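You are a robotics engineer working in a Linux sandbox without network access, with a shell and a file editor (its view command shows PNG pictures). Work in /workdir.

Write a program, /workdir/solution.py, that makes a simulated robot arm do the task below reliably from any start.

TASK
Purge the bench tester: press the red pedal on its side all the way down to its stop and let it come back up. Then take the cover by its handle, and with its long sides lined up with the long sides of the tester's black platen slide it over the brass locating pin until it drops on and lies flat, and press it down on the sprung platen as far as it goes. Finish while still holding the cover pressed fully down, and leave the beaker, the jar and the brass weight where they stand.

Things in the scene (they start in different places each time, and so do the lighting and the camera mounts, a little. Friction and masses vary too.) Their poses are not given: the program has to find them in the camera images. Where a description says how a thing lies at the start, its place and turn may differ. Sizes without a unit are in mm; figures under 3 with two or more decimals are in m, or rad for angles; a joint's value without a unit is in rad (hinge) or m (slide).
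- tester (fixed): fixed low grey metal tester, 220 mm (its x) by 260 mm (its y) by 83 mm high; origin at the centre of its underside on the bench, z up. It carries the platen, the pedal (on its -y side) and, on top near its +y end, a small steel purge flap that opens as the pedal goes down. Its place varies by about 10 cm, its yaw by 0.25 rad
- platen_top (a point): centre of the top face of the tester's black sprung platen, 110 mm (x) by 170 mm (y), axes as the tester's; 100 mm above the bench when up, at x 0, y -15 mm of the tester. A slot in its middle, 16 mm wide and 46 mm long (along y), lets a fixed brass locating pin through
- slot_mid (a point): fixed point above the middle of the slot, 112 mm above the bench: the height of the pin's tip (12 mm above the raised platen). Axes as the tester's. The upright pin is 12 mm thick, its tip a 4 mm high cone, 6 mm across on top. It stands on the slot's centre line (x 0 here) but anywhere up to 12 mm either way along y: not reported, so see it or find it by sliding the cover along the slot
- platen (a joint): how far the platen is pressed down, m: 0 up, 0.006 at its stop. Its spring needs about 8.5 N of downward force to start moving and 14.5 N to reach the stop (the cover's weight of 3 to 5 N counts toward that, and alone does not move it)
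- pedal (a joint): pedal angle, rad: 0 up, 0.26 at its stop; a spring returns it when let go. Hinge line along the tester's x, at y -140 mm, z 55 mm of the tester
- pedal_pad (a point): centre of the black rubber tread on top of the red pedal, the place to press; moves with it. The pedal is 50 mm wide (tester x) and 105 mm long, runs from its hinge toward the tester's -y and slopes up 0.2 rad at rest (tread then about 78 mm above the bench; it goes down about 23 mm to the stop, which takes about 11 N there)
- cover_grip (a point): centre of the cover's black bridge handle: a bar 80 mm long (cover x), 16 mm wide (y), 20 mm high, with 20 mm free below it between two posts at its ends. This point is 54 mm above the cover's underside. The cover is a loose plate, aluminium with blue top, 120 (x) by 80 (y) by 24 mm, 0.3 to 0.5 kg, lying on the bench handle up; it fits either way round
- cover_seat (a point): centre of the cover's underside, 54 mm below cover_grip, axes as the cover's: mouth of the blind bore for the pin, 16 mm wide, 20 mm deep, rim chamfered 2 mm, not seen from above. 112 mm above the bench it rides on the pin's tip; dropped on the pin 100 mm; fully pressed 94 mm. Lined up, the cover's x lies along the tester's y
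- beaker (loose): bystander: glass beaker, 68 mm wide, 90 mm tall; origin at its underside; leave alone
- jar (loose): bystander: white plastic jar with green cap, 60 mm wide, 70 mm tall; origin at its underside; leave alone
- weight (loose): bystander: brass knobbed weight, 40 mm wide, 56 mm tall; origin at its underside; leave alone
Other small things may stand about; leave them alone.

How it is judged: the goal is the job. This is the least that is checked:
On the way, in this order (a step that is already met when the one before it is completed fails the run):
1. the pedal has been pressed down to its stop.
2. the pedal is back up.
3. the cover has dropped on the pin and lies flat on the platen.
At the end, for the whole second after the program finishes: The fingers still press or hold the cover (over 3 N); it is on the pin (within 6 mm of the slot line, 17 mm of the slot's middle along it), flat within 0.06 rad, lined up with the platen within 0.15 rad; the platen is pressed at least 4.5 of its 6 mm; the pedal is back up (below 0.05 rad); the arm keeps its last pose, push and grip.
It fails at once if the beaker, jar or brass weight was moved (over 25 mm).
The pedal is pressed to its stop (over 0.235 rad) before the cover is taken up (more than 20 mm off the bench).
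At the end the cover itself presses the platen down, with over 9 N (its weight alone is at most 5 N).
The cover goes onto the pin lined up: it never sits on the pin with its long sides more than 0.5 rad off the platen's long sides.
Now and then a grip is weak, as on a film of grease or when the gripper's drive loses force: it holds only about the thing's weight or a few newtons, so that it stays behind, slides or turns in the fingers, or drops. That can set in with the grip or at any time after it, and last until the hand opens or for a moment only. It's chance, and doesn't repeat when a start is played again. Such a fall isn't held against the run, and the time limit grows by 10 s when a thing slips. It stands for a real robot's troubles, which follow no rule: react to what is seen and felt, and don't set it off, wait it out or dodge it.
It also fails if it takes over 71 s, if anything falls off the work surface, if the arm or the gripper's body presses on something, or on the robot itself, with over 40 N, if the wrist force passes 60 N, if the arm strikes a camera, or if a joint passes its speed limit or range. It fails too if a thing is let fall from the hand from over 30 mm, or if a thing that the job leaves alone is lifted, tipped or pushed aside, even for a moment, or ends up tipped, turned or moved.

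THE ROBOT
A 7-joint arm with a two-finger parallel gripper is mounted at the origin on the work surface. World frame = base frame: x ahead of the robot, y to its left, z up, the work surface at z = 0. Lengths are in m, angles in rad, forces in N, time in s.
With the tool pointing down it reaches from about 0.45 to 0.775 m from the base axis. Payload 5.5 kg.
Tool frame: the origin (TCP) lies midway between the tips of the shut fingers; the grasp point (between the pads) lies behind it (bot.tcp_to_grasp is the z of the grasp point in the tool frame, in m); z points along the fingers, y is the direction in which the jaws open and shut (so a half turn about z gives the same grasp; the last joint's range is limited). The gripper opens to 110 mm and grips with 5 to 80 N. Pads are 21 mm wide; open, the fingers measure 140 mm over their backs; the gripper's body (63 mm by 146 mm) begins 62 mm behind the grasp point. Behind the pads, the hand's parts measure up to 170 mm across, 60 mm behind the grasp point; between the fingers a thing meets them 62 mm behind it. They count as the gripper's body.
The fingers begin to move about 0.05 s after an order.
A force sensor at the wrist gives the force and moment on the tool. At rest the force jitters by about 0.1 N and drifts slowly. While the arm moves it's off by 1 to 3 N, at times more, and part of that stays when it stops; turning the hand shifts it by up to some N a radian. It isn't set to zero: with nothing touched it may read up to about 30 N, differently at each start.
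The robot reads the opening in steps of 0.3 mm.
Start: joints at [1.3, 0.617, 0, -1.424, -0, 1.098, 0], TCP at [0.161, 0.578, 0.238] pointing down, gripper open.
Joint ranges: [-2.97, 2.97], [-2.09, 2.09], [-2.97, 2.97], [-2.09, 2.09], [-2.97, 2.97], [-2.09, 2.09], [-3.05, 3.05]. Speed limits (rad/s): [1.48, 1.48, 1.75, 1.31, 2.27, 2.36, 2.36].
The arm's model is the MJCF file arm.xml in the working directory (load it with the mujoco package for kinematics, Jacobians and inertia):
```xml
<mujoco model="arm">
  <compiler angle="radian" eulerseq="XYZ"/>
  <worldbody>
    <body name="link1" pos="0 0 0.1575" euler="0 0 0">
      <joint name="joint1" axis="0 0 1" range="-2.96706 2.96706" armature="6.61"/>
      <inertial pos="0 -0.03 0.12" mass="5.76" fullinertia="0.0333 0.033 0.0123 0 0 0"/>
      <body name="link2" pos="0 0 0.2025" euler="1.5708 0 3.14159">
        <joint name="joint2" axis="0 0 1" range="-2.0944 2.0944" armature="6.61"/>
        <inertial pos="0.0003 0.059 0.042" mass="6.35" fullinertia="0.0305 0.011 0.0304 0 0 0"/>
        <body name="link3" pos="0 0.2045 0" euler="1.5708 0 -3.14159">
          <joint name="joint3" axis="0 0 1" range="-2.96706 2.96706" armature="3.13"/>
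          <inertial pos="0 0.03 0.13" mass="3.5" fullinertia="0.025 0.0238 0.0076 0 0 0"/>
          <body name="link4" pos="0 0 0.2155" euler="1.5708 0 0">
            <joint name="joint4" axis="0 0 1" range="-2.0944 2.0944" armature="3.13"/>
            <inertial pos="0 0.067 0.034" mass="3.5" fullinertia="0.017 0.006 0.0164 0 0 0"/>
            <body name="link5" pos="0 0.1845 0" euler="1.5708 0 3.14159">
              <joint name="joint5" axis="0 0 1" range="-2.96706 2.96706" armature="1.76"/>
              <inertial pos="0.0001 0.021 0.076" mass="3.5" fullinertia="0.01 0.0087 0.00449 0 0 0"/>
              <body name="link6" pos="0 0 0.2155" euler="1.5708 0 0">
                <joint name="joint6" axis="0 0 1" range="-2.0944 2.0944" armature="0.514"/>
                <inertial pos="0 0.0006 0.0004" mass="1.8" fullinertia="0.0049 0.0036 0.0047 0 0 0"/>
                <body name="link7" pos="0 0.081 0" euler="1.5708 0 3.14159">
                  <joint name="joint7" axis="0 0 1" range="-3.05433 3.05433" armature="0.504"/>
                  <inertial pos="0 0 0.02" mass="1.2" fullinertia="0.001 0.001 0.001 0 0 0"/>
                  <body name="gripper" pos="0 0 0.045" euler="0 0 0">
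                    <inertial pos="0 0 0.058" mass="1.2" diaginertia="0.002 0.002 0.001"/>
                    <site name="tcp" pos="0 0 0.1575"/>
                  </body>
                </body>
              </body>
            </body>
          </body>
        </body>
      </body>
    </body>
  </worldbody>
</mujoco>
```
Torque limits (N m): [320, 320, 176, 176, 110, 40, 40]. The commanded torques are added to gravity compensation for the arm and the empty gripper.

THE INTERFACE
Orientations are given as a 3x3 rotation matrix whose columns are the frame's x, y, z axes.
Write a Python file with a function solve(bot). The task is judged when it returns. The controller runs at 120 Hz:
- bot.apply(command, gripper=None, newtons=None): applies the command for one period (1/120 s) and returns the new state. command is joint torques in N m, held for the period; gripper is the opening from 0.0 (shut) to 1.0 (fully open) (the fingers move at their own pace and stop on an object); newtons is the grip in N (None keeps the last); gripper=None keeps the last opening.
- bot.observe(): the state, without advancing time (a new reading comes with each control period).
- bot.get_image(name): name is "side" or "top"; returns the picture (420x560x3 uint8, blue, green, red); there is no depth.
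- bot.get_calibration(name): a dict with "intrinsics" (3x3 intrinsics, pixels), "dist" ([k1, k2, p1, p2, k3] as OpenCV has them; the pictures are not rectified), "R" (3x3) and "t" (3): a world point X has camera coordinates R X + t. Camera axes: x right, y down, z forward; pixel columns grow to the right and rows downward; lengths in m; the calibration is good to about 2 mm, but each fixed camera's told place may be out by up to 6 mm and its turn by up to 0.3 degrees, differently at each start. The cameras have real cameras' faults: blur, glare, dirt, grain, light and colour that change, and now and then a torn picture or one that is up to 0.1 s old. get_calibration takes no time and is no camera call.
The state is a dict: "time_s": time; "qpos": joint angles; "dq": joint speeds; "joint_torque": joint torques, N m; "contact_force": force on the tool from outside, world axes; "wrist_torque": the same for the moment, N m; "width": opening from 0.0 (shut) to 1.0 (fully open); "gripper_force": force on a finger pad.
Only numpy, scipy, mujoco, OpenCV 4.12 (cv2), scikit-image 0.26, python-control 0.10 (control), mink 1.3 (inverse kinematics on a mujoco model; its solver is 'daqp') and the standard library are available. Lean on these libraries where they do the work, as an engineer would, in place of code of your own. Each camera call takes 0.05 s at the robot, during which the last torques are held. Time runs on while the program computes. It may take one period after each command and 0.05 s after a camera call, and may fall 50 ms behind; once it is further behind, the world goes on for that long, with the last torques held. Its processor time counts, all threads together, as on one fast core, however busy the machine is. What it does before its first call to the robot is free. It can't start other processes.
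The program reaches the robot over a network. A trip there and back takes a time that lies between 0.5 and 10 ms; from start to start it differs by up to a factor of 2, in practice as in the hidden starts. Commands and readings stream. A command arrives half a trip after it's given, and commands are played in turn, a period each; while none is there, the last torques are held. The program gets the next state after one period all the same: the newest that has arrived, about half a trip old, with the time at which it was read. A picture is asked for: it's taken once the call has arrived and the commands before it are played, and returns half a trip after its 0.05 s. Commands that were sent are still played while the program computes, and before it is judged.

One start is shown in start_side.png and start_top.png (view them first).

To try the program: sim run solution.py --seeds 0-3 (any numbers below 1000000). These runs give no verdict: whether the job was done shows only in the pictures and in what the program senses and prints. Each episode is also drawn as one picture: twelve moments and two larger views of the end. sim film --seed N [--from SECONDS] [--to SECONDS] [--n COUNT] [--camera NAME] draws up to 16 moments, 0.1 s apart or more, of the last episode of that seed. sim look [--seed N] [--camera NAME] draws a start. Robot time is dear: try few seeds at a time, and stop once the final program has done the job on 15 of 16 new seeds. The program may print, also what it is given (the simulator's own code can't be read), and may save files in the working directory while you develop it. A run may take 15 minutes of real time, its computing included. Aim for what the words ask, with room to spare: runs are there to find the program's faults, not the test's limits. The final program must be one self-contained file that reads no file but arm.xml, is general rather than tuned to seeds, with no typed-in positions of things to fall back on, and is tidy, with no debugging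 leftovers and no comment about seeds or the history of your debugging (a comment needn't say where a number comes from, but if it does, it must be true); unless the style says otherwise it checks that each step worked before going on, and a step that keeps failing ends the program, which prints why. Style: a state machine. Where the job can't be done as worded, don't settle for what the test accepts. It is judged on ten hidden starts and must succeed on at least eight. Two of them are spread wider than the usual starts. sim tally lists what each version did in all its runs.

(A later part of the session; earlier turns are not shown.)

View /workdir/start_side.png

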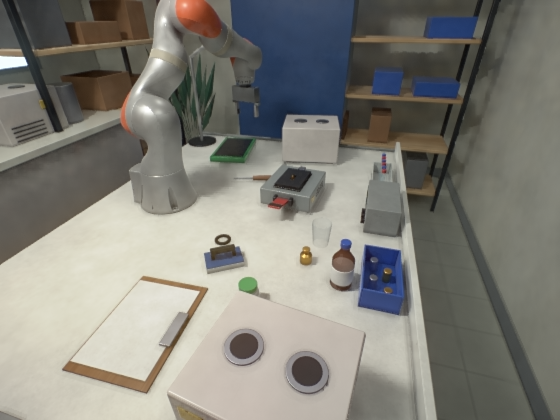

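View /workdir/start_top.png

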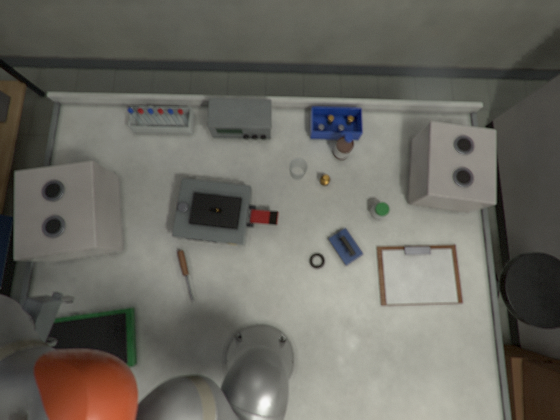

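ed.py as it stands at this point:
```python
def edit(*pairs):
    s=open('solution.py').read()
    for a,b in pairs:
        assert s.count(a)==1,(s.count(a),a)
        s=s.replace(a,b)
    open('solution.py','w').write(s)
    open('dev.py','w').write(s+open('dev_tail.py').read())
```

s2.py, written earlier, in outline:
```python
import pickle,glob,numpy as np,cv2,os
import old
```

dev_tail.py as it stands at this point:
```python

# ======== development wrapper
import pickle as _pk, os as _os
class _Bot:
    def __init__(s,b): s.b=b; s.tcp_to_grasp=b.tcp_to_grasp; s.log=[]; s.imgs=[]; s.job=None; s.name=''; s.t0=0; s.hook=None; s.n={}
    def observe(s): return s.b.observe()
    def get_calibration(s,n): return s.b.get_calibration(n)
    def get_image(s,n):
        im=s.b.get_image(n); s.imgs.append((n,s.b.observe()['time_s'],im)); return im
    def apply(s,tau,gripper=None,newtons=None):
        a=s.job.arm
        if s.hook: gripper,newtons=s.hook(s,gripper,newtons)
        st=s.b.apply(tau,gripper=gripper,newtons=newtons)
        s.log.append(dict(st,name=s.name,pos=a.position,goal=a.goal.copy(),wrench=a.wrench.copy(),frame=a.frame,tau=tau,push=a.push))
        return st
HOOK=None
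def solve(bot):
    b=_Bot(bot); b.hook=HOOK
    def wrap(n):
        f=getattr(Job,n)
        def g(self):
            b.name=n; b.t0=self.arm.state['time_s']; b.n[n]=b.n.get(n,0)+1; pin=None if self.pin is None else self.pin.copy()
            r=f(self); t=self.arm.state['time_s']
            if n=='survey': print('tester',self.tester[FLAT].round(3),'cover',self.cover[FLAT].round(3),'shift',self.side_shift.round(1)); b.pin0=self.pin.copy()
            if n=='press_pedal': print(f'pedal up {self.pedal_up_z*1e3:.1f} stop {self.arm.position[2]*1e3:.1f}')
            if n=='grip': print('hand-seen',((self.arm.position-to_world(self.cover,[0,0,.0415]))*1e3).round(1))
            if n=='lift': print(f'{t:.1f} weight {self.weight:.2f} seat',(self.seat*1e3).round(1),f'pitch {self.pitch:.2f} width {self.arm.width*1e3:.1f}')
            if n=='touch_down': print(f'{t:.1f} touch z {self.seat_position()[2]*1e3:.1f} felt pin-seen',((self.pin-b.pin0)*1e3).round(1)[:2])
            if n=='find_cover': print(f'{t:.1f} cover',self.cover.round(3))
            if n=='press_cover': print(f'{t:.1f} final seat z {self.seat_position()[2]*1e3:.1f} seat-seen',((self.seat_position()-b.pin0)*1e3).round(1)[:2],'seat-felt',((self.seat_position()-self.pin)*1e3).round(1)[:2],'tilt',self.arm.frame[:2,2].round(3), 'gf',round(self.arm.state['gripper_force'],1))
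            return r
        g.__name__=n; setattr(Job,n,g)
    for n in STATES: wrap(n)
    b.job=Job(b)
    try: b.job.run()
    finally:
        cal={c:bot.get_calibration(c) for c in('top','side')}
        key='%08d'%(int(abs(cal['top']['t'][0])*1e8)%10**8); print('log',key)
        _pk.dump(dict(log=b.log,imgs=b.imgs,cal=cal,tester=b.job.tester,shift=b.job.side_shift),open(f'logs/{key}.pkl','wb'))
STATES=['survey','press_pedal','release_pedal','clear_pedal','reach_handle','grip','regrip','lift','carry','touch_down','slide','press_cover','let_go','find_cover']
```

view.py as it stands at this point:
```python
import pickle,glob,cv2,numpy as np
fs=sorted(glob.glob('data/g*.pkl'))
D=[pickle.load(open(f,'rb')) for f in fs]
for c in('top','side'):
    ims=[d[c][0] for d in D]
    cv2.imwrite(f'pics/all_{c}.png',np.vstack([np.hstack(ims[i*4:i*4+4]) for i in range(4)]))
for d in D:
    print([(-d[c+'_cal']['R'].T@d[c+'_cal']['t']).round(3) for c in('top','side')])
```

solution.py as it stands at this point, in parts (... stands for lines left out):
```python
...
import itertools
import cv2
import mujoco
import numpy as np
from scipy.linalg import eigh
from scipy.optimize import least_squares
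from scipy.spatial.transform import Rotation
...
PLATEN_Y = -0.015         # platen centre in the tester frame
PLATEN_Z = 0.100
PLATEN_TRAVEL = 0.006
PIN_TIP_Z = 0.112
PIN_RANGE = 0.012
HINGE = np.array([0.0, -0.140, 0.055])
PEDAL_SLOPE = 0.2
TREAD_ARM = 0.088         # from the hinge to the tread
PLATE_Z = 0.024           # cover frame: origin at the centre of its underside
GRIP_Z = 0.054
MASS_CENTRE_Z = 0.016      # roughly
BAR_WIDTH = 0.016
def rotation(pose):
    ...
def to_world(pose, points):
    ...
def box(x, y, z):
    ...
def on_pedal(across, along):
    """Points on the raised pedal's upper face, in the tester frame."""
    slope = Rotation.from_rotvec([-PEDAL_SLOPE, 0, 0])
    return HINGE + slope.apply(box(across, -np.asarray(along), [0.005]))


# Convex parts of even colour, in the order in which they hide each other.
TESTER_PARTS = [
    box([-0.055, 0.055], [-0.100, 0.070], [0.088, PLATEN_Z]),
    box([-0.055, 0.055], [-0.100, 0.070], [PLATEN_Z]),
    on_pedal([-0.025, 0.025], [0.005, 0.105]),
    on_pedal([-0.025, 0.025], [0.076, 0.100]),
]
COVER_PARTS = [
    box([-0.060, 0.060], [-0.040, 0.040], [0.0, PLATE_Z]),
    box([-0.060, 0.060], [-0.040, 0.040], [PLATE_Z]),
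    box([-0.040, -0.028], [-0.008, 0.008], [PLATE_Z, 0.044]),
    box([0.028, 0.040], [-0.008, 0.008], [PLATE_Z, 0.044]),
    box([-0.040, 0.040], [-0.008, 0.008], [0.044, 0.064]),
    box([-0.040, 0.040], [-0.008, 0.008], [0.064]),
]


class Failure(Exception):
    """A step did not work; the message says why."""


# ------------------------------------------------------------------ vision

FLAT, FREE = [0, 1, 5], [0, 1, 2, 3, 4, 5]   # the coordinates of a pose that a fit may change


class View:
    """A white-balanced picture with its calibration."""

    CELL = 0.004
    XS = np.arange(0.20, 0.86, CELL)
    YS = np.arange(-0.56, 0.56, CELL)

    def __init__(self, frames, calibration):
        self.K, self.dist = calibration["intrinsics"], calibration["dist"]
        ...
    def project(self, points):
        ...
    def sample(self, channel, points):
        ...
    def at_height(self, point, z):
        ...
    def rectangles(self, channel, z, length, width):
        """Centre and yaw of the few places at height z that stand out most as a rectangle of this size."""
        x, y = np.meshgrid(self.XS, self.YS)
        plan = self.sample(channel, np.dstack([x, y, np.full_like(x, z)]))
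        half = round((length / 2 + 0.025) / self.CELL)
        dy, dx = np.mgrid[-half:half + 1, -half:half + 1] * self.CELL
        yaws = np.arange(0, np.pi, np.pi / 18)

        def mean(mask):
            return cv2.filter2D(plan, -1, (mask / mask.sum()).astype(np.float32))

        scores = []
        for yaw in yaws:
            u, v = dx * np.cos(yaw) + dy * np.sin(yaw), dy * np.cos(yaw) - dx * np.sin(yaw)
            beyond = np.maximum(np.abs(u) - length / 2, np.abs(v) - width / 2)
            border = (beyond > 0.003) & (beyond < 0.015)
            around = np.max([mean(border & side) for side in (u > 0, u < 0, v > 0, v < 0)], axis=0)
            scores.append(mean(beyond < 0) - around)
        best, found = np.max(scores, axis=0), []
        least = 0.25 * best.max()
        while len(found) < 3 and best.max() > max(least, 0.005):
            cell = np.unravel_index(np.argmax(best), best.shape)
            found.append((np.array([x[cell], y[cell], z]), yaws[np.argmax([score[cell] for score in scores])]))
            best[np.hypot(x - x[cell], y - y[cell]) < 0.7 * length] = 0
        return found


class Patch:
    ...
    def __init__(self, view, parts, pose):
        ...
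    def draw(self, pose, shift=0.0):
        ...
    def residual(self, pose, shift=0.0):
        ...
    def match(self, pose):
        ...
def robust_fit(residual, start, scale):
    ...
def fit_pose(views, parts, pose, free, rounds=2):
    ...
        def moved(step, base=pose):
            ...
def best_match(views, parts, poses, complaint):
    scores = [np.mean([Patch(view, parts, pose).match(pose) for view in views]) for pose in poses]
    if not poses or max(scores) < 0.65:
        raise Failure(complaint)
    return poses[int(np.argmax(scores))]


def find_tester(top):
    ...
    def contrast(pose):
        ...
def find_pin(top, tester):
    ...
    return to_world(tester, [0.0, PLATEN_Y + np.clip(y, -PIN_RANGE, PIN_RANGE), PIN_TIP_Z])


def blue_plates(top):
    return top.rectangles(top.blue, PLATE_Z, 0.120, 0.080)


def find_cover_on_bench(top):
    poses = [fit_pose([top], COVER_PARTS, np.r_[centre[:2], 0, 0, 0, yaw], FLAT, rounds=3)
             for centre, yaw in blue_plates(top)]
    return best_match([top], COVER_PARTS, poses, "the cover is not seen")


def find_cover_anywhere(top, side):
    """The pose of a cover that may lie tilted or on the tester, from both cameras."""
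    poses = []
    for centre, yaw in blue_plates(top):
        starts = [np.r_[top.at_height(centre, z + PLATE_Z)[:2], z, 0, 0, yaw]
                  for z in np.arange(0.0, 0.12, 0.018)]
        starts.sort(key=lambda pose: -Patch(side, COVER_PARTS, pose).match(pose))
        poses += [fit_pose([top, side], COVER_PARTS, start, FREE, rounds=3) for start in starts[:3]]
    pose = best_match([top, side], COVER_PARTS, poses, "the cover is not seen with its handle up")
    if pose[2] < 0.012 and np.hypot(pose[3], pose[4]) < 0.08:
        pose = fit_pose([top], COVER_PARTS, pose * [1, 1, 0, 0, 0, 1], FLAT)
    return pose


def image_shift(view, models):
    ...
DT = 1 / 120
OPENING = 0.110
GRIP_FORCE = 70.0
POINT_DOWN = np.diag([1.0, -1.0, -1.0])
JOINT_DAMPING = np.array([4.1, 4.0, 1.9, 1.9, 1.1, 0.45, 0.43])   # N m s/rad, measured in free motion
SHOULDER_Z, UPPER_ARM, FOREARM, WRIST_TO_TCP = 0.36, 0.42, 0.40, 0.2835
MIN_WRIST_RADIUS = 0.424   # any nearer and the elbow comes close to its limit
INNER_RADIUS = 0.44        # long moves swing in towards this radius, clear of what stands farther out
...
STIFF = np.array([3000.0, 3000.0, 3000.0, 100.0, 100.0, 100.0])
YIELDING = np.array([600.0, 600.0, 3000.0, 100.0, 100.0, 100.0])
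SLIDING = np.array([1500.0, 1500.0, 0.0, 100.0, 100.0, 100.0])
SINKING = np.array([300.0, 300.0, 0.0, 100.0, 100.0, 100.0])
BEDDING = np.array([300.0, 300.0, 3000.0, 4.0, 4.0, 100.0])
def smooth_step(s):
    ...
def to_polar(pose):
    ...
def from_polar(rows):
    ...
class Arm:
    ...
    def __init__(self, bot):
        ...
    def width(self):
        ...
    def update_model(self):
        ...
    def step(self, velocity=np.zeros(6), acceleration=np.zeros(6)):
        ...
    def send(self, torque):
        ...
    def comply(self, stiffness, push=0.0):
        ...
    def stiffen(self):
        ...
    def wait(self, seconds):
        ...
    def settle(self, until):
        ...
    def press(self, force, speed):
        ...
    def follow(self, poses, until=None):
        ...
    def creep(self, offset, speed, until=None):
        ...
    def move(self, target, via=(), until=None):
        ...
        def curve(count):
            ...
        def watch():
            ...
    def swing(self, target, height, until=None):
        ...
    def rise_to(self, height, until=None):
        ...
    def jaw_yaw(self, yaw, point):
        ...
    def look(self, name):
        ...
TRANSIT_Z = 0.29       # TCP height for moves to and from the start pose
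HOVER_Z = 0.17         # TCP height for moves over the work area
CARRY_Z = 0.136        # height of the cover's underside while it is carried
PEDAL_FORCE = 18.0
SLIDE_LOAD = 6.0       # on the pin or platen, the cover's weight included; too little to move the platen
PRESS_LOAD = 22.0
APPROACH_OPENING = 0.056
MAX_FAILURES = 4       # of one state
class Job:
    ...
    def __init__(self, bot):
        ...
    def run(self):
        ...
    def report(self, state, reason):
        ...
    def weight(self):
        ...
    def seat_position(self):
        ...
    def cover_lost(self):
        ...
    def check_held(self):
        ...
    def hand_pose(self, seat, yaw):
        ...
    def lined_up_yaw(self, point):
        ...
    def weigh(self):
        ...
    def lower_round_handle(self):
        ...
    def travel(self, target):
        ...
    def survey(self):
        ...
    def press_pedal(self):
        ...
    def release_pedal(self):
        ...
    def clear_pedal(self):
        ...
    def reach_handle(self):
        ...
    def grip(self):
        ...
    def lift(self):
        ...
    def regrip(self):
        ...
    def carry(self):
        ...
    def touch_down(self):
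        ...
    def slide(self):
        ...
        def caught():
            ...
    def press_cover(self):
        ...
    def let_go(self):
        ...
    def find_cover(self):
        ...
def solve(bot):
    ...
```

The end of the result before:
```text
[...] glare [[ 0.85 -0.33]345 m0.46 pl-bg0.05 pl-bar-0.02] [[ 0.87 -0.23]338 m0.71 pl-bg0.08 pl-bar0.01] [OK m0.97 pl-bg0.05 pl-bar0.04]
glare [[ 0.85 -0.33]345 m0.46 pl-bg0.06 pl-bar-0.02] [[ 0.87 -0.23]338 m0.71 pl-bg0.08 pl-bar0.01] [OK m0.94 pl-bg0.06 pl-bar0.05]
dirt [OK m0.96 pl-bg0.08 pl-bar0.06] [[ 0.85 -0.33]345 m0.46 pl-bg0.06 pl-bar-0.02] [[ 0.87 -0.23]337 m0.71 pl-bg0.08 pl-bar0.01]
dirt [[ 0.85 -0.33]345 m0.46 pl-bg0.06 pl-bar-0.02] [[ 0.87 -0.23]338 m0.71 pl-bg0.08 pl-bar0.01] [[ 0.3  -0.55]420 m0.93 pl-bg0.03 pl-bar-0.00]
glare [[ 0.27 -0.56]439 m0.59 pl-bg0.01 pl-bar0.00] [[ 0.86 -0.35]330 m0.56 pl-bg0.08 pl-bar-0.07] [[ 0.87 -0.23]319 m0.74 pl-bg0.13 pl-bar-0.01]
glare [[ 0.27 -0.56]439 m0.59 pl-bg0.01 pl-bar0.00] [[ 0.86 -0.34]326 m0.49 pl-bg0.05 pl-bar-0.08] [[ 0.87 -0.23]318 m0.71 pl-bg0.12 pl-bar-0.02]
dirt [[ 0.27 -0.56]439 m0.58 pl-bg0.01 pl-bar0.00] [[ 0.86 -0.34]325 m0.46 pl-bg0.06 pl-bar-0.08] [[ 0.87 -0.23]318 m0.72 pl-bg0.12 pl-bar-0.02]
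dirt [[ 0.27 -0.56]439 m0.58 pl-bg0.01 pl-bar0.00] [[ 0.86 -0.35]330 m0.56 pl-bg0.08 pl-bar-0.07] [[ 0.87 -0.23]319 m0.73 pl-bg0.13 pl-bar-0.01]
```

```bash
cd /workdir; python - <<'E'
from ed import edit
s=open('solution.py').read()
def between(a,b): i=s.index(a); return s[i:s.index(b,i)]
edit(
("CELL = 0.004","CELL = 0.005"),
("np.arange(0, np.pi, np.pi / 18)","np.arange(0, np.pi, np.pi / 12)"),
("""        best, found = np.max(scores, axis=0), []
""","""        best, found = np.max(scores, axis=0) * (np.hypot(x, y) < MAX_REACH), []
"""),
('''"""Centre and yaw of the few places at height z that stand out most as a rectangle of this size."""''','''"""Centre and yaw of the few places in reach that stand out most as a level rectangle of this size."""'''),
("FLAT, FREE =","MAX_REACH = 0.80\nFLAT, FREE ="),
("max(scores) < 0.65","max(scores) < 0.5"),
(between("def find_cover_on_bench","def find_cover_anywhere"),'''def shows_handle(top, pose):
    """Whether the picture has a black bar across a blue plate at this pose."""
    along = np.linspace(-0.03, 0.03, 7)
    plate, bar = (top.sample(top.blue, to_world(pose, points)).mean()
                  for points in (box(along, [-0.028, 0.028], [PLATE_Z]), box(along, [0.0], [0.064])))
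    return plate > 0.02 and bar < 0.8 * plate


def find_cover_on_bench(top):
    poses = [fit_pose([top], COVER_PARTS, np.r_[centre[:2], 0, 0, 0, yaw], FLAT, rounds=3)
             for centre, yaw in blue_plates(top)]
    return best_match([top], COVER_PARTS, [p for p in poses if shows_handle(top, p)], "the cover is not seen")


'''),
('''    pose = best_match([top, side], COVER_PARTS, poses,''','''    poses = [pose for pose in poses if shows_handle(top, pose)]
    pose = best_match([top, side], COVER_PARTS, poses,'''),
)
E
cat > s3.py <<'E'
from s2 import cases
import solution as S, numpy as np, time
from collections import Counter
C=Counter(); tt=[]
for kind,f,cal,T,c in cases():
    t0=time.process_time(); top=S.View(f,cal)
    for nm,fn,ref,per,parts in(('T',S.find_tester,T,2*np.pi,S.TESTER_PARTS),('C',S.find_cover_on_bench,c,np.pi,S.COVER_PARTS)):
        try:
            a=fn(top); e=np.linalg.norm((a-ref)[:2]); y=abs((a[5]-ref[5]+per/2)%per-per/2); r='ok' if e<.005 and y<.07 else 'WRONG'
            if r!='ok': print(kind,nm,round(e,3),round(y,2),round(S.Patch(top,parts,a).match(a),2))
        except S.Failure: r='miss'; print(kind,nm,'miss',round(S.Patch(top,parts,ref).match(ref),2))
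        C[kind,nm,r]+=1
    tt.append(time.process_time()-t0)
for k in sorted(C): print(k,C[k])
print(np.mean(tt),np.max(tt))
E
OMP_NUM_THREADS=1 python s3.py
```

```text
glare T 0.005 0.02 0.74
glare T miss 0.89
glare T 0.059 1.35 0.77
glare C miss 0.89
glare T 0.02 0.02 0.83
glare C miss 0.84
('clean', 'C', 'ok') 16
('clean', 'T', 'ok') 16
('dark', 'C', 'ok') 16
('dark', 'T', 'ok') 16
('dirt', 'C', 'ok') 32
('dirt', 'T', 'ok') 32
('glare', 'C', 'miss') 2
('glare', 'C', 'ok') 30
('glare', 'T', 'WRONG') 3
('glare', 'T', 'miss') 1
('glare', 'T', 'ok') 28
('over', 'C', 'ok') 16
('over', 'T', 'ok') 16
1.230576520741071 1.4055032400000016
```

```bash
cd /workdir; cat > s4.py <<'E'
import pickle,glob,time
from solution import *
np.set_printoptions(suppress=True)
for key in('07318999','10256196','05338511','hover0'):
    d=pickle.load(open(f'logs/{key}.pkl','rb')); I=d['imgs']; k=10
    top=View([i[2] for i in I[k:k+5]],d['cal']['top']); side=View([i[2] for i in I[k+5:k+10]],d['cal']['side']); side.shift=d['shift']
    t0=time.process_time()
    try: p=find_cover_anywhere(top,side); print(key,p.round(3),[round(Patch(v,COVER_PARTS,p).match(p),2) for v in(top,side)],round(time.process_time()-t0,1))
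    except Failure as e: print(key,e)
for f in sorted(glob.glob('data/g*.pkl')):
    d=pickle.load(open(f,'rb')); top=View(d['top'][:5],d['top_cal']); side=View(d['side'][:5],d['side_cal'])
    T=find_tester(top); c=find_cover_on_bench(top); side.shift=image_shift(side,[(TESTER_PARTS,T),(COVER_PARTS,c)])
    t0=time.process_time(); p=find_cover_anywhere(top,side); print(((p-c)*1e3).round(0),round(time.process_time()-t0,1))
E
OMP_NUM_THREADS=1 python s4.py; sed -n '/^# ---.* arm/,$p' solution.py
```

```text
07318999 [ 0.446  0.14   0.095  0.41  -0.068  1.627] [np.float64(0.86), np.float64(0.82)] 1.7
10256196 [ 0.517  0.273  0.102  0.001 -0.04   1.399] [np.float64(0.9), np.float64(0.88)] 0.9
05338511 [ 0.49   0.078 -0.    -0.    -0.     1.145] [np.float64(0.96), np.float64(0.88)] 1.0
hover0 the cover is not seen with its handle up
[-0. -0.  0. -0.  0. -0.] 0.9
[ 0.  0. -0. -0. -0. -2.] 1.0
[ 0.  0. -0. -0. -0. -1.] 1.5
[ 0. -0.  0. -0.  0.  0.] 1.0
[ 0. -0. -0. -0. -0.  0.] 1.0
[ 0. -0. -0. -0. -0. -0.] 1.5
[-0. -0.  0. -0. -0.  0.] 1.7
[-0. -0. -0. -0.  0.  0.] 2.4
[-0. -0.  0. -0. -0. -0.] 1.1
[-0. -0.  0. -0.  0.  0.] 1.1
[-0. -0. -0. -0.  0. -0.] 1.0
[ 0. -0. -0. -0. -0. -0.] 1.6
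[-0. -0. -0. -0. -0. -0.] 2.4
[ 0. -0.  0. -0. -0.  2.] 1.0
[ 0. -0. -0. -0. -0. -0.] 2.1
[-0. -0. -0. -0.  0.  0.] 2.5
# --------------------------------------------------------------------- arm

DT = 1 / 120
OPENING = 0.110
GRIP_FORCE = 70.0
POINT_DOWN = np.diag([1.0, -1.0, -1.0])
JOINT_DAMPING = np.array([4.1, 4.0, 1.9, 1.9, 1.1, 0.45, 0.43])   # N m s/rad, measured in free motion
SHOULDER_Z, UPPER_ARM, FOREARM, WRIST_TO_TCP = 0.36, 0.42, 0.40, 0.2835
MIN_WRIST_RADIUS = 0.424   # any nearer and the elbow comes close to its limit
INNER_RADIUS = 0.44        # long moves swing in towards this radius, clear of what stands farther out

# Stiffness along x, y, z (N/m) and about them (N m/rad). An axis with none follows the contact.
STIFF = np.array([3000.0, 3000.0, 3000.0, 100.0, 100.0, 100.0])
YIELDING = np.array([600.0, 600.0, 3000.0, 100.0, 100.0, 100.0])
SLIDING = np.array([1500.0, 1500.0, 0.0, 100.0, 100.0, 100.0])
SINKING = np.array([300.0, 300.0, 0.0, 100.0, 100.0, 100.0])
BEDDING = np.array([300.0, 300.0, 3000.0, 4.0, 4.0, 100.0])


def smooth_step(s):
    return s ** 3 * (10 - 15 * s + 6 * s * s)


def to_polar(pose):
    return np.r_[np.hypot(pose[0], pose[1]), np.arctan2(pose[1], pose[0]), pose[2:]]


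def from_polar(rows):
    radius, angle = rows[:, 0], rows[:, 1]
    return np.column_stack([radius * np.cos(angle), radius * np.sin(angle), rows[:, 2:]])


class Arm:
    """Impedance control of the TCP, with the contact wrench estimated from the arm's dynamics."""

    def __init__(self, bot):
        self.model = mujoco.MjModel.from_xml_path("arm.xml")
        self.model.opt.gravity[:] = 0
        self.data = mujoco.MjData(self.model)
        self.bot = bot
        self.state = bot.observe()
        self.wrist_zero = self.state["contact_force"].copy()
        self.jacobian = np.zeros((6, 7))
        self.torque = np.zeros(7)
        self.wrench = np.zeros(6)
        self.opening = OPENING
        self.stiffness, self.push = STIFF, 0.0
        self.update_model()
        self.goal = np.r_[self.position, 0, 0, np.arctan2(self.frame[1, 0], self.frame[0, 0])]
        self.home = self.goal.copy()
        self.yaw_zero = self.goal[5] - self.state["qpos"][0] + self.state["qpos"][6]

    @property
    def width(self):
        return self.state["width"] * OPENING

    def update_model(self):
        model, data = self.model, self.data
        data.qpos[:], data.qvel[:] = self.state["qpos"], self.state["dq"]
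        mujoco.mj_forward(model, data)
        mujoco.mj_jacSite(model, data, self.jacobian[:3], self.jacobian[3:], 0)
        self.inverse_mass = np.zeros((7, 7))
        mujoco.mj_solveM(model, data, self.inverse_mass, np.eye(7))
        self.bias = data.qfrc_bias + JOINT_DAMPING * data.qvel
        self.inertia = np.linalg.inv(self.jacobian @ self.inverse_mass @ self.jacobian.T + 1e-4 * np.eye(6))
        self.position = data.site_xpos[0].copy()
        self.frame = data.site_xmat[0].reshape(3, 3) @ POINT_DOWN
        self.twist = self.jacobian @ data.qvel

    def step(self, velocity=np.zeros(6), acceleration=np.zeros(6)):
        """One control period towards self.goal, pushing down with self.push."""
        J, q, dq = self.jacobian, self.state["qpos"], self.state["dq"]
        turn = cv2.Rodrigues(rotation(self.goal) @ self.frame.T)[0].ravel()
        error = np.r_[self.goal[:3] - self.position, turn]
        squares, modes = eigh(np.diag(self.stiffness), self.inertia)
        modes = self.inertia @ modes
        damping = modes * (1.6 * np.sqrt(np.clip(squares, 25.0, 500.0))) @ modes.T
        drift = np.zeros((6, 7))
        mujoco.mj_jacDot(self.model, self.data, drift[:3], drift[3:], self.position, self.model.site_bodyid[0])
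        wrench = (self.stiffness * error + damping @ (velocity - self.twist)
                  + self.inertia @ (acceleration - drift @ dq))
        wrench[2] -= self.push
        elbow_up = -np.array([0, 0, 150, 0, 40, 0, 0]) * q - np.array([25, 25, 25, 25, 10, 4, 4]) * dq
        wrench -= self.inertia @ J @ self.inverse_mass @ elbow_up
        self.send(J.T @ wrench + elbow_up + self.bias)

    def send(self, torque):
        before, drive = self.state, (self.torque + torque) / 2 - self.bias   # commands arrive a little late
        self.torque = torque
        self.state = self.bot.apply(torque, gripper=self.opening / OPENING, newtons=GRIP_FORCE)
        self.update_model()
        elapsed = self.state["time_s"] - before["time_s"]
        if elapsed > 0:
            unexplained = (self.state["dq"] - before["dq"]) / elapsed - self.inverse_mass @ drive
            self.wrench += 0.15 * (self.inertia @ self.jacobian @ unexplained - self.wrench)
        if np.linalg.norm(self.state["contact_force"] - self.wrist_zero) > 45:
            self.stiffen()
            raise Failure("the wrist force passed 45 N")

    def comply(self, stiffness, push=0.0):
        """Changes the stiffness and the downward push, starting from the present place."""
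        self.goal[:3] = self.position
        self.stiffness, self.push = stiffness, push

    def stiffen(self):
        self.comply(STIFF)

    def wait(self, seconds):
        """Holds the goal and returns the mean contact wrench."""
        felt = []
        for _ in range(round(seconds / DT)):
            self.step()
            felt.append(self.wrench.copy())
        return np.mean(felt, axis=0)

    def settle(self, until):
        """Waits until the hand no longer sinks or rises, and returns its height."""
        for _ in range(20):
            height = self.position[2]
            self.wait(0.15)
            if abs(self.position[2] - height) < 0.0002 or until():
                break
        return self.position[2]

    def press(self, force, speed):
        """Winds the vertical spring to a downward force and returns the height at which the hand rests.

        The spring's anchor moves no faster than speed, so the hand cannot race off if something gives way.
        """
        for _ in range(40):
            height = self.position[2]
            for _ in range(round(0.15 / DT)):
                slack = self.position[2] - force / self.stiffness[2] - self.goal[2]
                self.goal[2] += np.clip(slack, -speed * DT, speed * DT)
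                self.step()
            if abs(slack) < 0.0001 and abs(self.position[2] - height) < 0.0001:
                return self.position[2]
        raise Failure("the hand found nothing firm to press on")

    def follow(self, poses, until=None):
        """Tracks one pose per period. Returns True if it stopped because until() came true."""
        velocities = np.gradient(poses, DT, axis=0)
        accelerations = np.gradient(velocities, DT, axis=0)
        for pose, velocity, acceleration in zip(poses, velocities, accelerations):
            self.goal = pose.copy()
            self.step(velocity, acceleration)
            if until is not None and until():
                return True
        return False

    def creep(self, offset, speed, until=None):
        """A slow straight move at even speed."""
        ramp = 12
        ticks = np.arange(round(np.linalg.norm(offset) / speed / DT) + ramp)
        done = np.cumsum(np.minimum(np.minimum(ticks, ticks[::-1]), ramp))
        return self.follow(self.goal + np.outer(done / done[-1], np.r_[offset, 0, 0, 0]), until)

    def move(self, target, via=(), until=None):
        """A smooth free move on a Bezier curve in polar coordinates, well inside the speed limits."""
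        knots = np.array([to_polar(self.goal), *via, to_polar(target)])

        def curve(count):
            s = smooth_step(np.linspace(0, 1, count))[:, None, None]
            points = knots[None]
            while points.shape[1] > 1:
                points = (1 - s) * points[:, :-1] + s * points[:, 1:]
            return points[:, 0]

        polar = curve(51)
        reach = polar[:, 0] ** 2 + (polar[:, 2] + WRIST_TO_TCP - SHOULDER_Z) ** 2
        elbow = np.arccos(np.clip((reach - UPPER_ARM ** 2 - FOREARM ** 2) / (2 * UPPER_ARM * FOREARM), -1, 1))
        if elbow.min() < 0.35:
            raise Failure("a target is out of reach")
        joints = np.column_stack([polar[:, 1], elbow, polar[:, 1] - polar[:, 5], polar[:, 2:5]])
        by_speed = np.abs(np.diff(joints, axis=0) * 50 / [1.0, 0.9, 1.6, 0.3, 0.5, 0.5]).max()
        by_acceleration = np.abs(np.diff(from_polar(polar), 2, axis=0) * 50 ** 2 / [1, 1, 1, 3, 3, 6]).max()
        seconds = max(by_speed, np.sqrt(by_acceleration), 0.3)

        def watch():
            if np.linalg.norm(self.wrench[:3]) > 18:
                self.stiffen()
                raise Failure("the hand ran into something")
            return until is not None and until()

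        return self.follow(from_polar(curve(round(seconds / DT))), watch)

    def swing(self, target, height, until=None):
        """A long move that first draws in towards the base, and turns the hand early."""
        start, end = to_polar(self.goal), to_polar(target)
        via = [np.r_[INNER_RADIUS, angle, height, end[3:]] for angle in (start[1], end[1])]
        return self.move(target, via, until)

    def rise_to(self, height, until=None):
        return self.move(np.r_[self.goal[:2], max(height, self.goal[2]), self.goal[3:]], until=until)

    def jaw_yaw(self, yaw, point):
        """Of the equal yaws half a turn apart, the one that the last joint reaches soonest."""
        options = yaw + np.pi * np.arange(-3, 4)
        last_joint = np.arctan2(point[1], point[0]) + self.yaw_zero - options
        cost = np.abs(last_joint - self.state["qpos"][6]) + 10 * (np.abs(last_joint) > 2.6)
        return options[np.argmin(cost)]

    def look(self, name):
        """Takes a few pictures, with the empty hand left at rest under gravity compensation."""
        self.wait(0.3)
        self.send(np.zeros(7))
        return View([self.bot.get_image(name) for _ in range(5)], self.bot.get_calibration(name))


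# --------------------------------------------------------------------- job

TRANSIT_Z = 0.29       # TCP height for moves to and from the start pose
HOVER_Z = 0.17         # TCP height for moves over the work area
CARRY_Z = 0.136        # height of the cover's underside while it is carried
PEDAL_FORCE = 18.0
SLIDE_LOAD = 6.0       # on the pin or platen, the cover's weight included; too little to move the platen
PRESS_LOAD = 22.0
APPROACH_OPENING = 0.056
MAX_FAILURES = 4       # of one state


class Job:
    """The state machine. Each state does one step, checks it, and returns the next state."""

    def __init__(self, bot):
        self.arm = Arm(bot)
        self.grasp_depth = -bot.tcp_to_grasp
        self.tester = self.pin = self.cover = self.side_shift = None
        self.pedal_up_z = self.grip_pose = None
        self.regrips = 0
        self.pitch = 0.0            # of the hand against the held cover, about the jaw axis
        self.seat = np.zeros(3)     # the centre of the held cover's underside, in the hand's frame
        self.hanging = np.zeros(6)  # wrench of the cover hanging in the hand

    def run(self):
        after_failure = {self.survey: self.survey, self.find_cover: self.find_cover,
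                         self.press_pedal: self.clear_pedal, self.release_pedal: self.clear_pedal,
                         self.clear_pedal: self.clear_pedal}
        failures = {}
        state = self.survey
        while state is not None:
            try:
                state = state()
            except Failure as reason:
                self.report(state, reason)
                failures[state] = failures.get(state, 0) + 1
                if failures[state] >= MAX_FAILURES:
                    print(f"Giving up: {state.__name__} keeps failing.")
                    self.arm.stiffen()
                    self.arm.wait(0.5)
                    return
                state = after_failure.get(state, self.let_go)
        print(f"Done at {self.arm.state['time_s']:.1f} s: the cover is on the pin and held pressed down.")

    # ---- helpers

    def report(self, state, reason):
        print(f"{self.arm.state['time_s']:.1f} s, {state.__name__}: {reason}")

    @property
    def weight(self):
        return -self.hanging[2]

    def seat_position(self):
        return self.arm.position + self.arm.frame @ self.seat

    def cover_lost(self):
        return self.arm.width < BAR_WIDTH - 0.005

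    def check_held(self):
        if self.cover_lost():
            raise Failure("the cover slipped out of the fingers")

    def hand_pose(self, seat, yaw):
        """The hand's pose that has the held cover level, its underside's centre at seat."""
        pose = np.array([0, 0, 0, -self.pitch * np.sin(yaw), self.pitch * np.cos(yaw), yaw])
        pose[:3] = seat - rotation(pose) @ self.seat
        return pose

    def lined_up_yaw(self, point):
        return self.arm.jaw_yaw(self.tester[5] + np.pi / 2, point)

    def weigh(self):
        """Weighs the hanging cover; the weight's moment tells where along the bar it is held."""
        arm = self.arm
        arm.wait(0.2)
        self.hanging = arm.wait(0.3)
        self.check_held()
        if not 2.2 < self.weight < 6.0:
            raise Failure(f"the hand carries {self.weight:.1f} N, which is not the cover's weight")
        cover_up = np.array([-np.sin(self.pitch), 0, np.cos(self.pitch)])
        grasp_point = np.array([0, 0, self.grasp_depth])
        expected = (arm.frame @ (grasp_point - (GRIP_Z - MASS_CENTRE_Z) * cover_up))[:2]
        measured = np.array([self.hanging[4], -self.hanging[3]]) / self.weight
        offset = np.clip((measured - expected) @ arm.frame[:2, 0], -0.03, 0.03)
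        self.seat = grasp_point - GRIP_Z * cover_up + [offset, 0, 0]

    def lower_round_handle(self):
        arm = self.arm
        if arm.creep(self.grip_pose[:3] - arm.goal[:3], 0.04, until=lambda: arm.wrench[2] > 6):
            raise Failure("the fingers met something on the way down to the handle")

    def travel(self, target):
        """Takes the empty hand to a pose, going high if it starts or ends at the start pose."""
        arm = self.arm
        far = max(to_polar(arm.goal)[1], to_polar(target)[1]) > to_polar(arm.home)[1] - 0.3
        if far:
            arm.swing(target, TRANSIT_Z + 0.03)
        else:
            arm.swing(target, max(arm.goal[2], target[2]) + 0.03)

    # ---- states

    def survey(self):
        top = self.arm.look("top")
        self.tester = find_tester(top)
        self.pin = find_pin(top, self.tester)
        self.cover = find_cover_on_bench(top)
        self.side_shift = image_shift(self.arm.look("side"),
                                      [(TESTER_PARTS, self.tester), (COVER_PARTS, self.cover)])
        return self.press_pedal

    def press_pedal(self):
        arm = self.arm
        tread = to_world(self.tester, on_pedal([0.0], [TREAD_ARM - 0.004])[0])
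        pose = np.r_[tread[:2], HOVER_Z, 0, 0, self.lined_up_yaw(tread)]
        arm.opening = 0.0
        self.travel(pose)
        arm.move(np.r_[tread[:2], tread[2] + 0.014, pose[3:]])
        arm.wait(0.1)
        if not arm.creep([0, 0, -0.026], 0.02, until=lambda: arm.wrench[2] > 2.0):
            raise Failure("the pedal is not where it was seen")
        self.pedal_up_z = arm.position[2]
        arm.stiffness = YIELDING
        at_stop = arm.press(PEDAL_FORCE, 0.017)
        harder = arm.press(PEDAL_FORCE + 6, 0.017)
        stroke = self.pedal_up_z - harder
        if not 0.016 < stroke < 0.030 or at_stop - harder > 0.0015:
            raise Failure(f"the pedal is not at its stop after {stroke * 1e3:.0f} mm")
        return self.release_pedal

    def release_pedal(self):
        """Lets the pedal rise under the fingers; its spring must press on them all the way up."""
        arm = self.arm
        arm.creep([0, 0, self.pedal_up_z + 0.01 - arm.goal[2]], 0.035, until=lambda: arm.wrench[2] < 0.8)
        if arm.position[2] < self.pedal_up_z - 0.003:
            raise Failure("the pedal did not come back up")
        arm.stiffen()
        arm.rise_to(HOVER_Z)
        return self.reach_handle

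    def clear_pedal(self):
        self.arm.stiffen()
        self.arm.rise_to(HOVER_Z)
        self.travel(self.arm.home)
        return self.survey

    def reach_handle(self):
        arm = self.arm
        grip = to_world(self.cover, [0, 0, GRIP_Z])
        pose = np.r_[grip, self.cover[3:5], arm.jaw_yaw(self.cover[5], grip)]
        cover_up = rotation(pose)[:, 2]
        # Near the base the hand leans, so that the wrist stays far enough out.
        wrist = grip + (WRIST_TO_TCP - self.grasp_depth) * cover_up
        lean = max(0.0, MIN_WRIST_RADIUS - np.hypot(*wrist[:2])) / (WRIST_TO_TCP - self.grasp_depth)
        pose[3:5] += lean * np.array([-wrist[1], wrist[0]]) / np.hypot(*wrist[:2])
        along, _, up = rotation(pose).T
        pose[:3] -= self.grasp_depth * up
        self.pitch = -np.arctan2(cover_up @ along, cover_up @ up)
        self.grip_pose, self.regrips = pose, 0
        arm.opening = APPROACH_OPENING
        self.travel(pose + np.r_[up * max(HOVER_Z - pose[2], 0.06), 0, 0, 0])
        arm.move(pose + np.r_[up * 0.030, 0, 0, 0])
        self.lower_round_handle()
        return self.grip

    def grip(self):
        """Closes slowly until a finger meets the bar, centres the hand on it, and grips."""
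        arm = self.arm
        across = arm.frame[:, 1]
        untouched = arm.wait(0.3)
        for arm.opening in np.linspace(APPROACH_OPENING - 0.006, BAR_WIDTH, round(1.2 / DT)):
            touch = (arm.wait(DT) - untouched)[:3] @ across
            if abs(touch) > 0.55:
                offset = np.sign(touch) * max(arm.width - BAR_WIDTH, 0.0) / 2
                arm.move(arm.goal + np.r_[offset * across, 0, 0, 0])
                break
        arm.stiffness = YIELDING
        for arm.opening in np.linspace(arm.opening, 0.0, round(0.3 / DT)):
            arm.step()
        arm.wait(0.3)
        arm.stiffen()
        self.grip_pose = arm.goal.copy()
        if abs(arm.width - BAR_WIDTH) > 0.004:
            raise Failure(f"the fingers closed to {arm.width * 1e3:.0f} mm, not on the handle")
        return self.lift

    def lift(self):
        """Lifts the cover a little, to feel that it comes along and is firmly held."""
        arm = self.arm
        arm.rise_to(arm.goal[2] + 0.018, self.cover_lost)
        try:
            self.weigh()
            if arm.state["gripper_force"] < 0.6 * GRIP_FORCE:
                raise Failure("the grip has gone weak")
        except Failure as reason:
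            if self.regrips >= 2 or self.cover[2] > 0:
                raise
            self.report(self.lift, reason)
            return self.regrip
        return self.carry

    def regrip(self):
        """Takes a fresh grip on a cover that is still at its place on the bench."""
        arm = self.arm
        self.regrips += 1
        arm.creep(self.grip_pose[:3] - arm.goal[:3], 0.03, until=lambda: arm.wrench[2] > 2)
        arm.opening = APPROACH_OPENING
        arm.wait(0.4)
        self.lower_round_handle()
        return self.grip

    def carry(self):
        arm = self.arm
        target = self.hand_pose(np.r_[self.pin[:2], CARRY_Z], self.lined_up_yaw(self.pin))
        arm.rise_to(target[2], self.cover_lost)
        self.check_held()
        if np.linalg.norm(target[:2] - arm.goal[:2]) > 0.15:
            arm.swing(target, target[2], self.cover_lost)
        else:
            arm.move(target, until=self.cover_lost)
        self.check_held()
        return self.touch_down

    def touch_down(self):
        """Sets the cover on the pin's tip and finds the tip from the contact's force and moment."""
        arm = self.arm
        self.weigh()
        if not arm.creep([0, 0, PLATEN_Z - 0.015 - CARRY_Z], 0.02,
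                         until=lambda: arm.wrench[2] > 2.5 - self.weight or self.cover_lost()):
            raise Failure("the cover met neither pin nor platen")
        self.check_held()
        arm.comply(SLIDING, SLIDE_LOAD - self.weight)
        arm.settle(self.cover_lost)
        contact = arm.wait(0.25) - self.hanging
        self.check_held()
        seat = self.seat_position()
        if seat[2] < PLATEN_Z + 0.004:
            return self.press_cover
        force, moment, depth = contact[:3], contact[3:], seat[2] - arm.position[2]
        tip = arm.position[:2] + (depth * force[:2] + [-moment[1], moment[0]]) / max(force[2], 1.0)
        if np.linalg.norm(tip - seat[:2]) > 0.030:
            raise Failure("the cover touched down with an edge, so it has turned in the fingers")
        self.pin[:2] = tip
        return self.slide

    def slide(self):
        """Slides the bore to the pin, and on in a widening spiral if the cover has not dropped."""
        arm = self.arm
        riding = arm.position[2]
        arm.goal[:2] = arm.position[:2]

        def caught():
            blocked = np.linalg.norm(arm.wrench[:2]) > 10
            return arm.position[2] < riding - 0.004 or blocked or self.cover_lost()

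        line = np.r_[self.pin[:2] - self.seat_position()[:2], 0]
        turned = np.sqrt(np.linspace(0, 1, round(6.0 / DT))) * 4 * np.pi
        spiral = np.zeros((len(turned), 6))
        spiral[:, :2] = 0.007 / (2 * np.pi) * turned[:, None] * np.column_stack([np.cos(turned), np.sin(turned)])
        pause = np.zeros((round(0.4 / DT), 6))
        if not (arm.creep(line, 0.015, caught) or arm.follow(arm.goal + pause, caught)
                or arm.follow(arm.goal + spiral[3:], caught)):
            raise Failure("the cover did not drop on the pin")
        self.check_held()
        return self.press_cover

    def press_cover(self):
        """Presses to the stop. Only a cover lying flat on the platen moves with its whole travel."""
        arm = self.arm
        light, heavy = SLIDE_LOAD - self.weight, PRESS_LOAD - self.weight
        arm.comply(SINKING, light)
        up = arm.settle(self.cover_lost)
        self.check_held()
        for _ in range(3):
            axis = arm.frame[:, 2].copy()
            arm.comply(BEDDING)
            arm.goal[2:5] = up - light / BEDDING[2], -axis[1], axis[0]
            arm.press(heavy, 0.009)
            felt = arm.wait(0.25)[2]
            stroke, rocked = up - arm.position[2], np.linalg.norm(arm.frame[:, 2] - axis)
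            self.check_held()
            if abs(stroke - PLATEN_TRAVEL) < 0.0012 and rocked < 0.015 and felt > heavy - 2:
                return None
            # The cover has bedded in or the fingers have slid: ease off and measure again from here.
            arm.goal[3:5] = -arm.frame[1, 2], arm.frame[0, 2]
            up = arm.press(light, 0.015)
            if stroke < PLATEN_TRAVEL / 2:
                break
        raise Failure(f"the cover went down {stroke * 1e3:.1f} mm and rocked {rocked:.2f} rad when pressed")

    def let_go(self):
        """Sets down the cover if it still hangs in the hand, opens, and clears the cameras' view."""
        arm = self.arm
        arm.stiffen()
        if arm.wait(0.4)[2] < -1.5 and not self.cover_lost():
            arm.creep([0, 0, 0.030 - arm.goal[2]], 0.03, until=lambda: arm.wrench[2] > 1.5 or self.cover_lost())
        arm.opening = APPROACH_OPENING
        arm.wait(0.4)
        arm.move(arm.goal + np.r_[arm.frame[:, 2] * max(HOVER_Z - arm.goal[2], 0.05), 0, 0, 0])
        self.travel(arm.home)
        return self.find_cover

    def find_cover(self):
        top, side = self.arm.look("top"), self.arm.look("side")
        side.shift = self.side_shift
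        self.cover = find_cover_anywhere(top, side)
        if np.hypot(self.cover[3], self.cover[4]) > 0.7:
            raise Failure("the cover lies too steeply to be taken by its handle")
        return self.reach_handle


def solve(bot):
    Job(bot).run()
```

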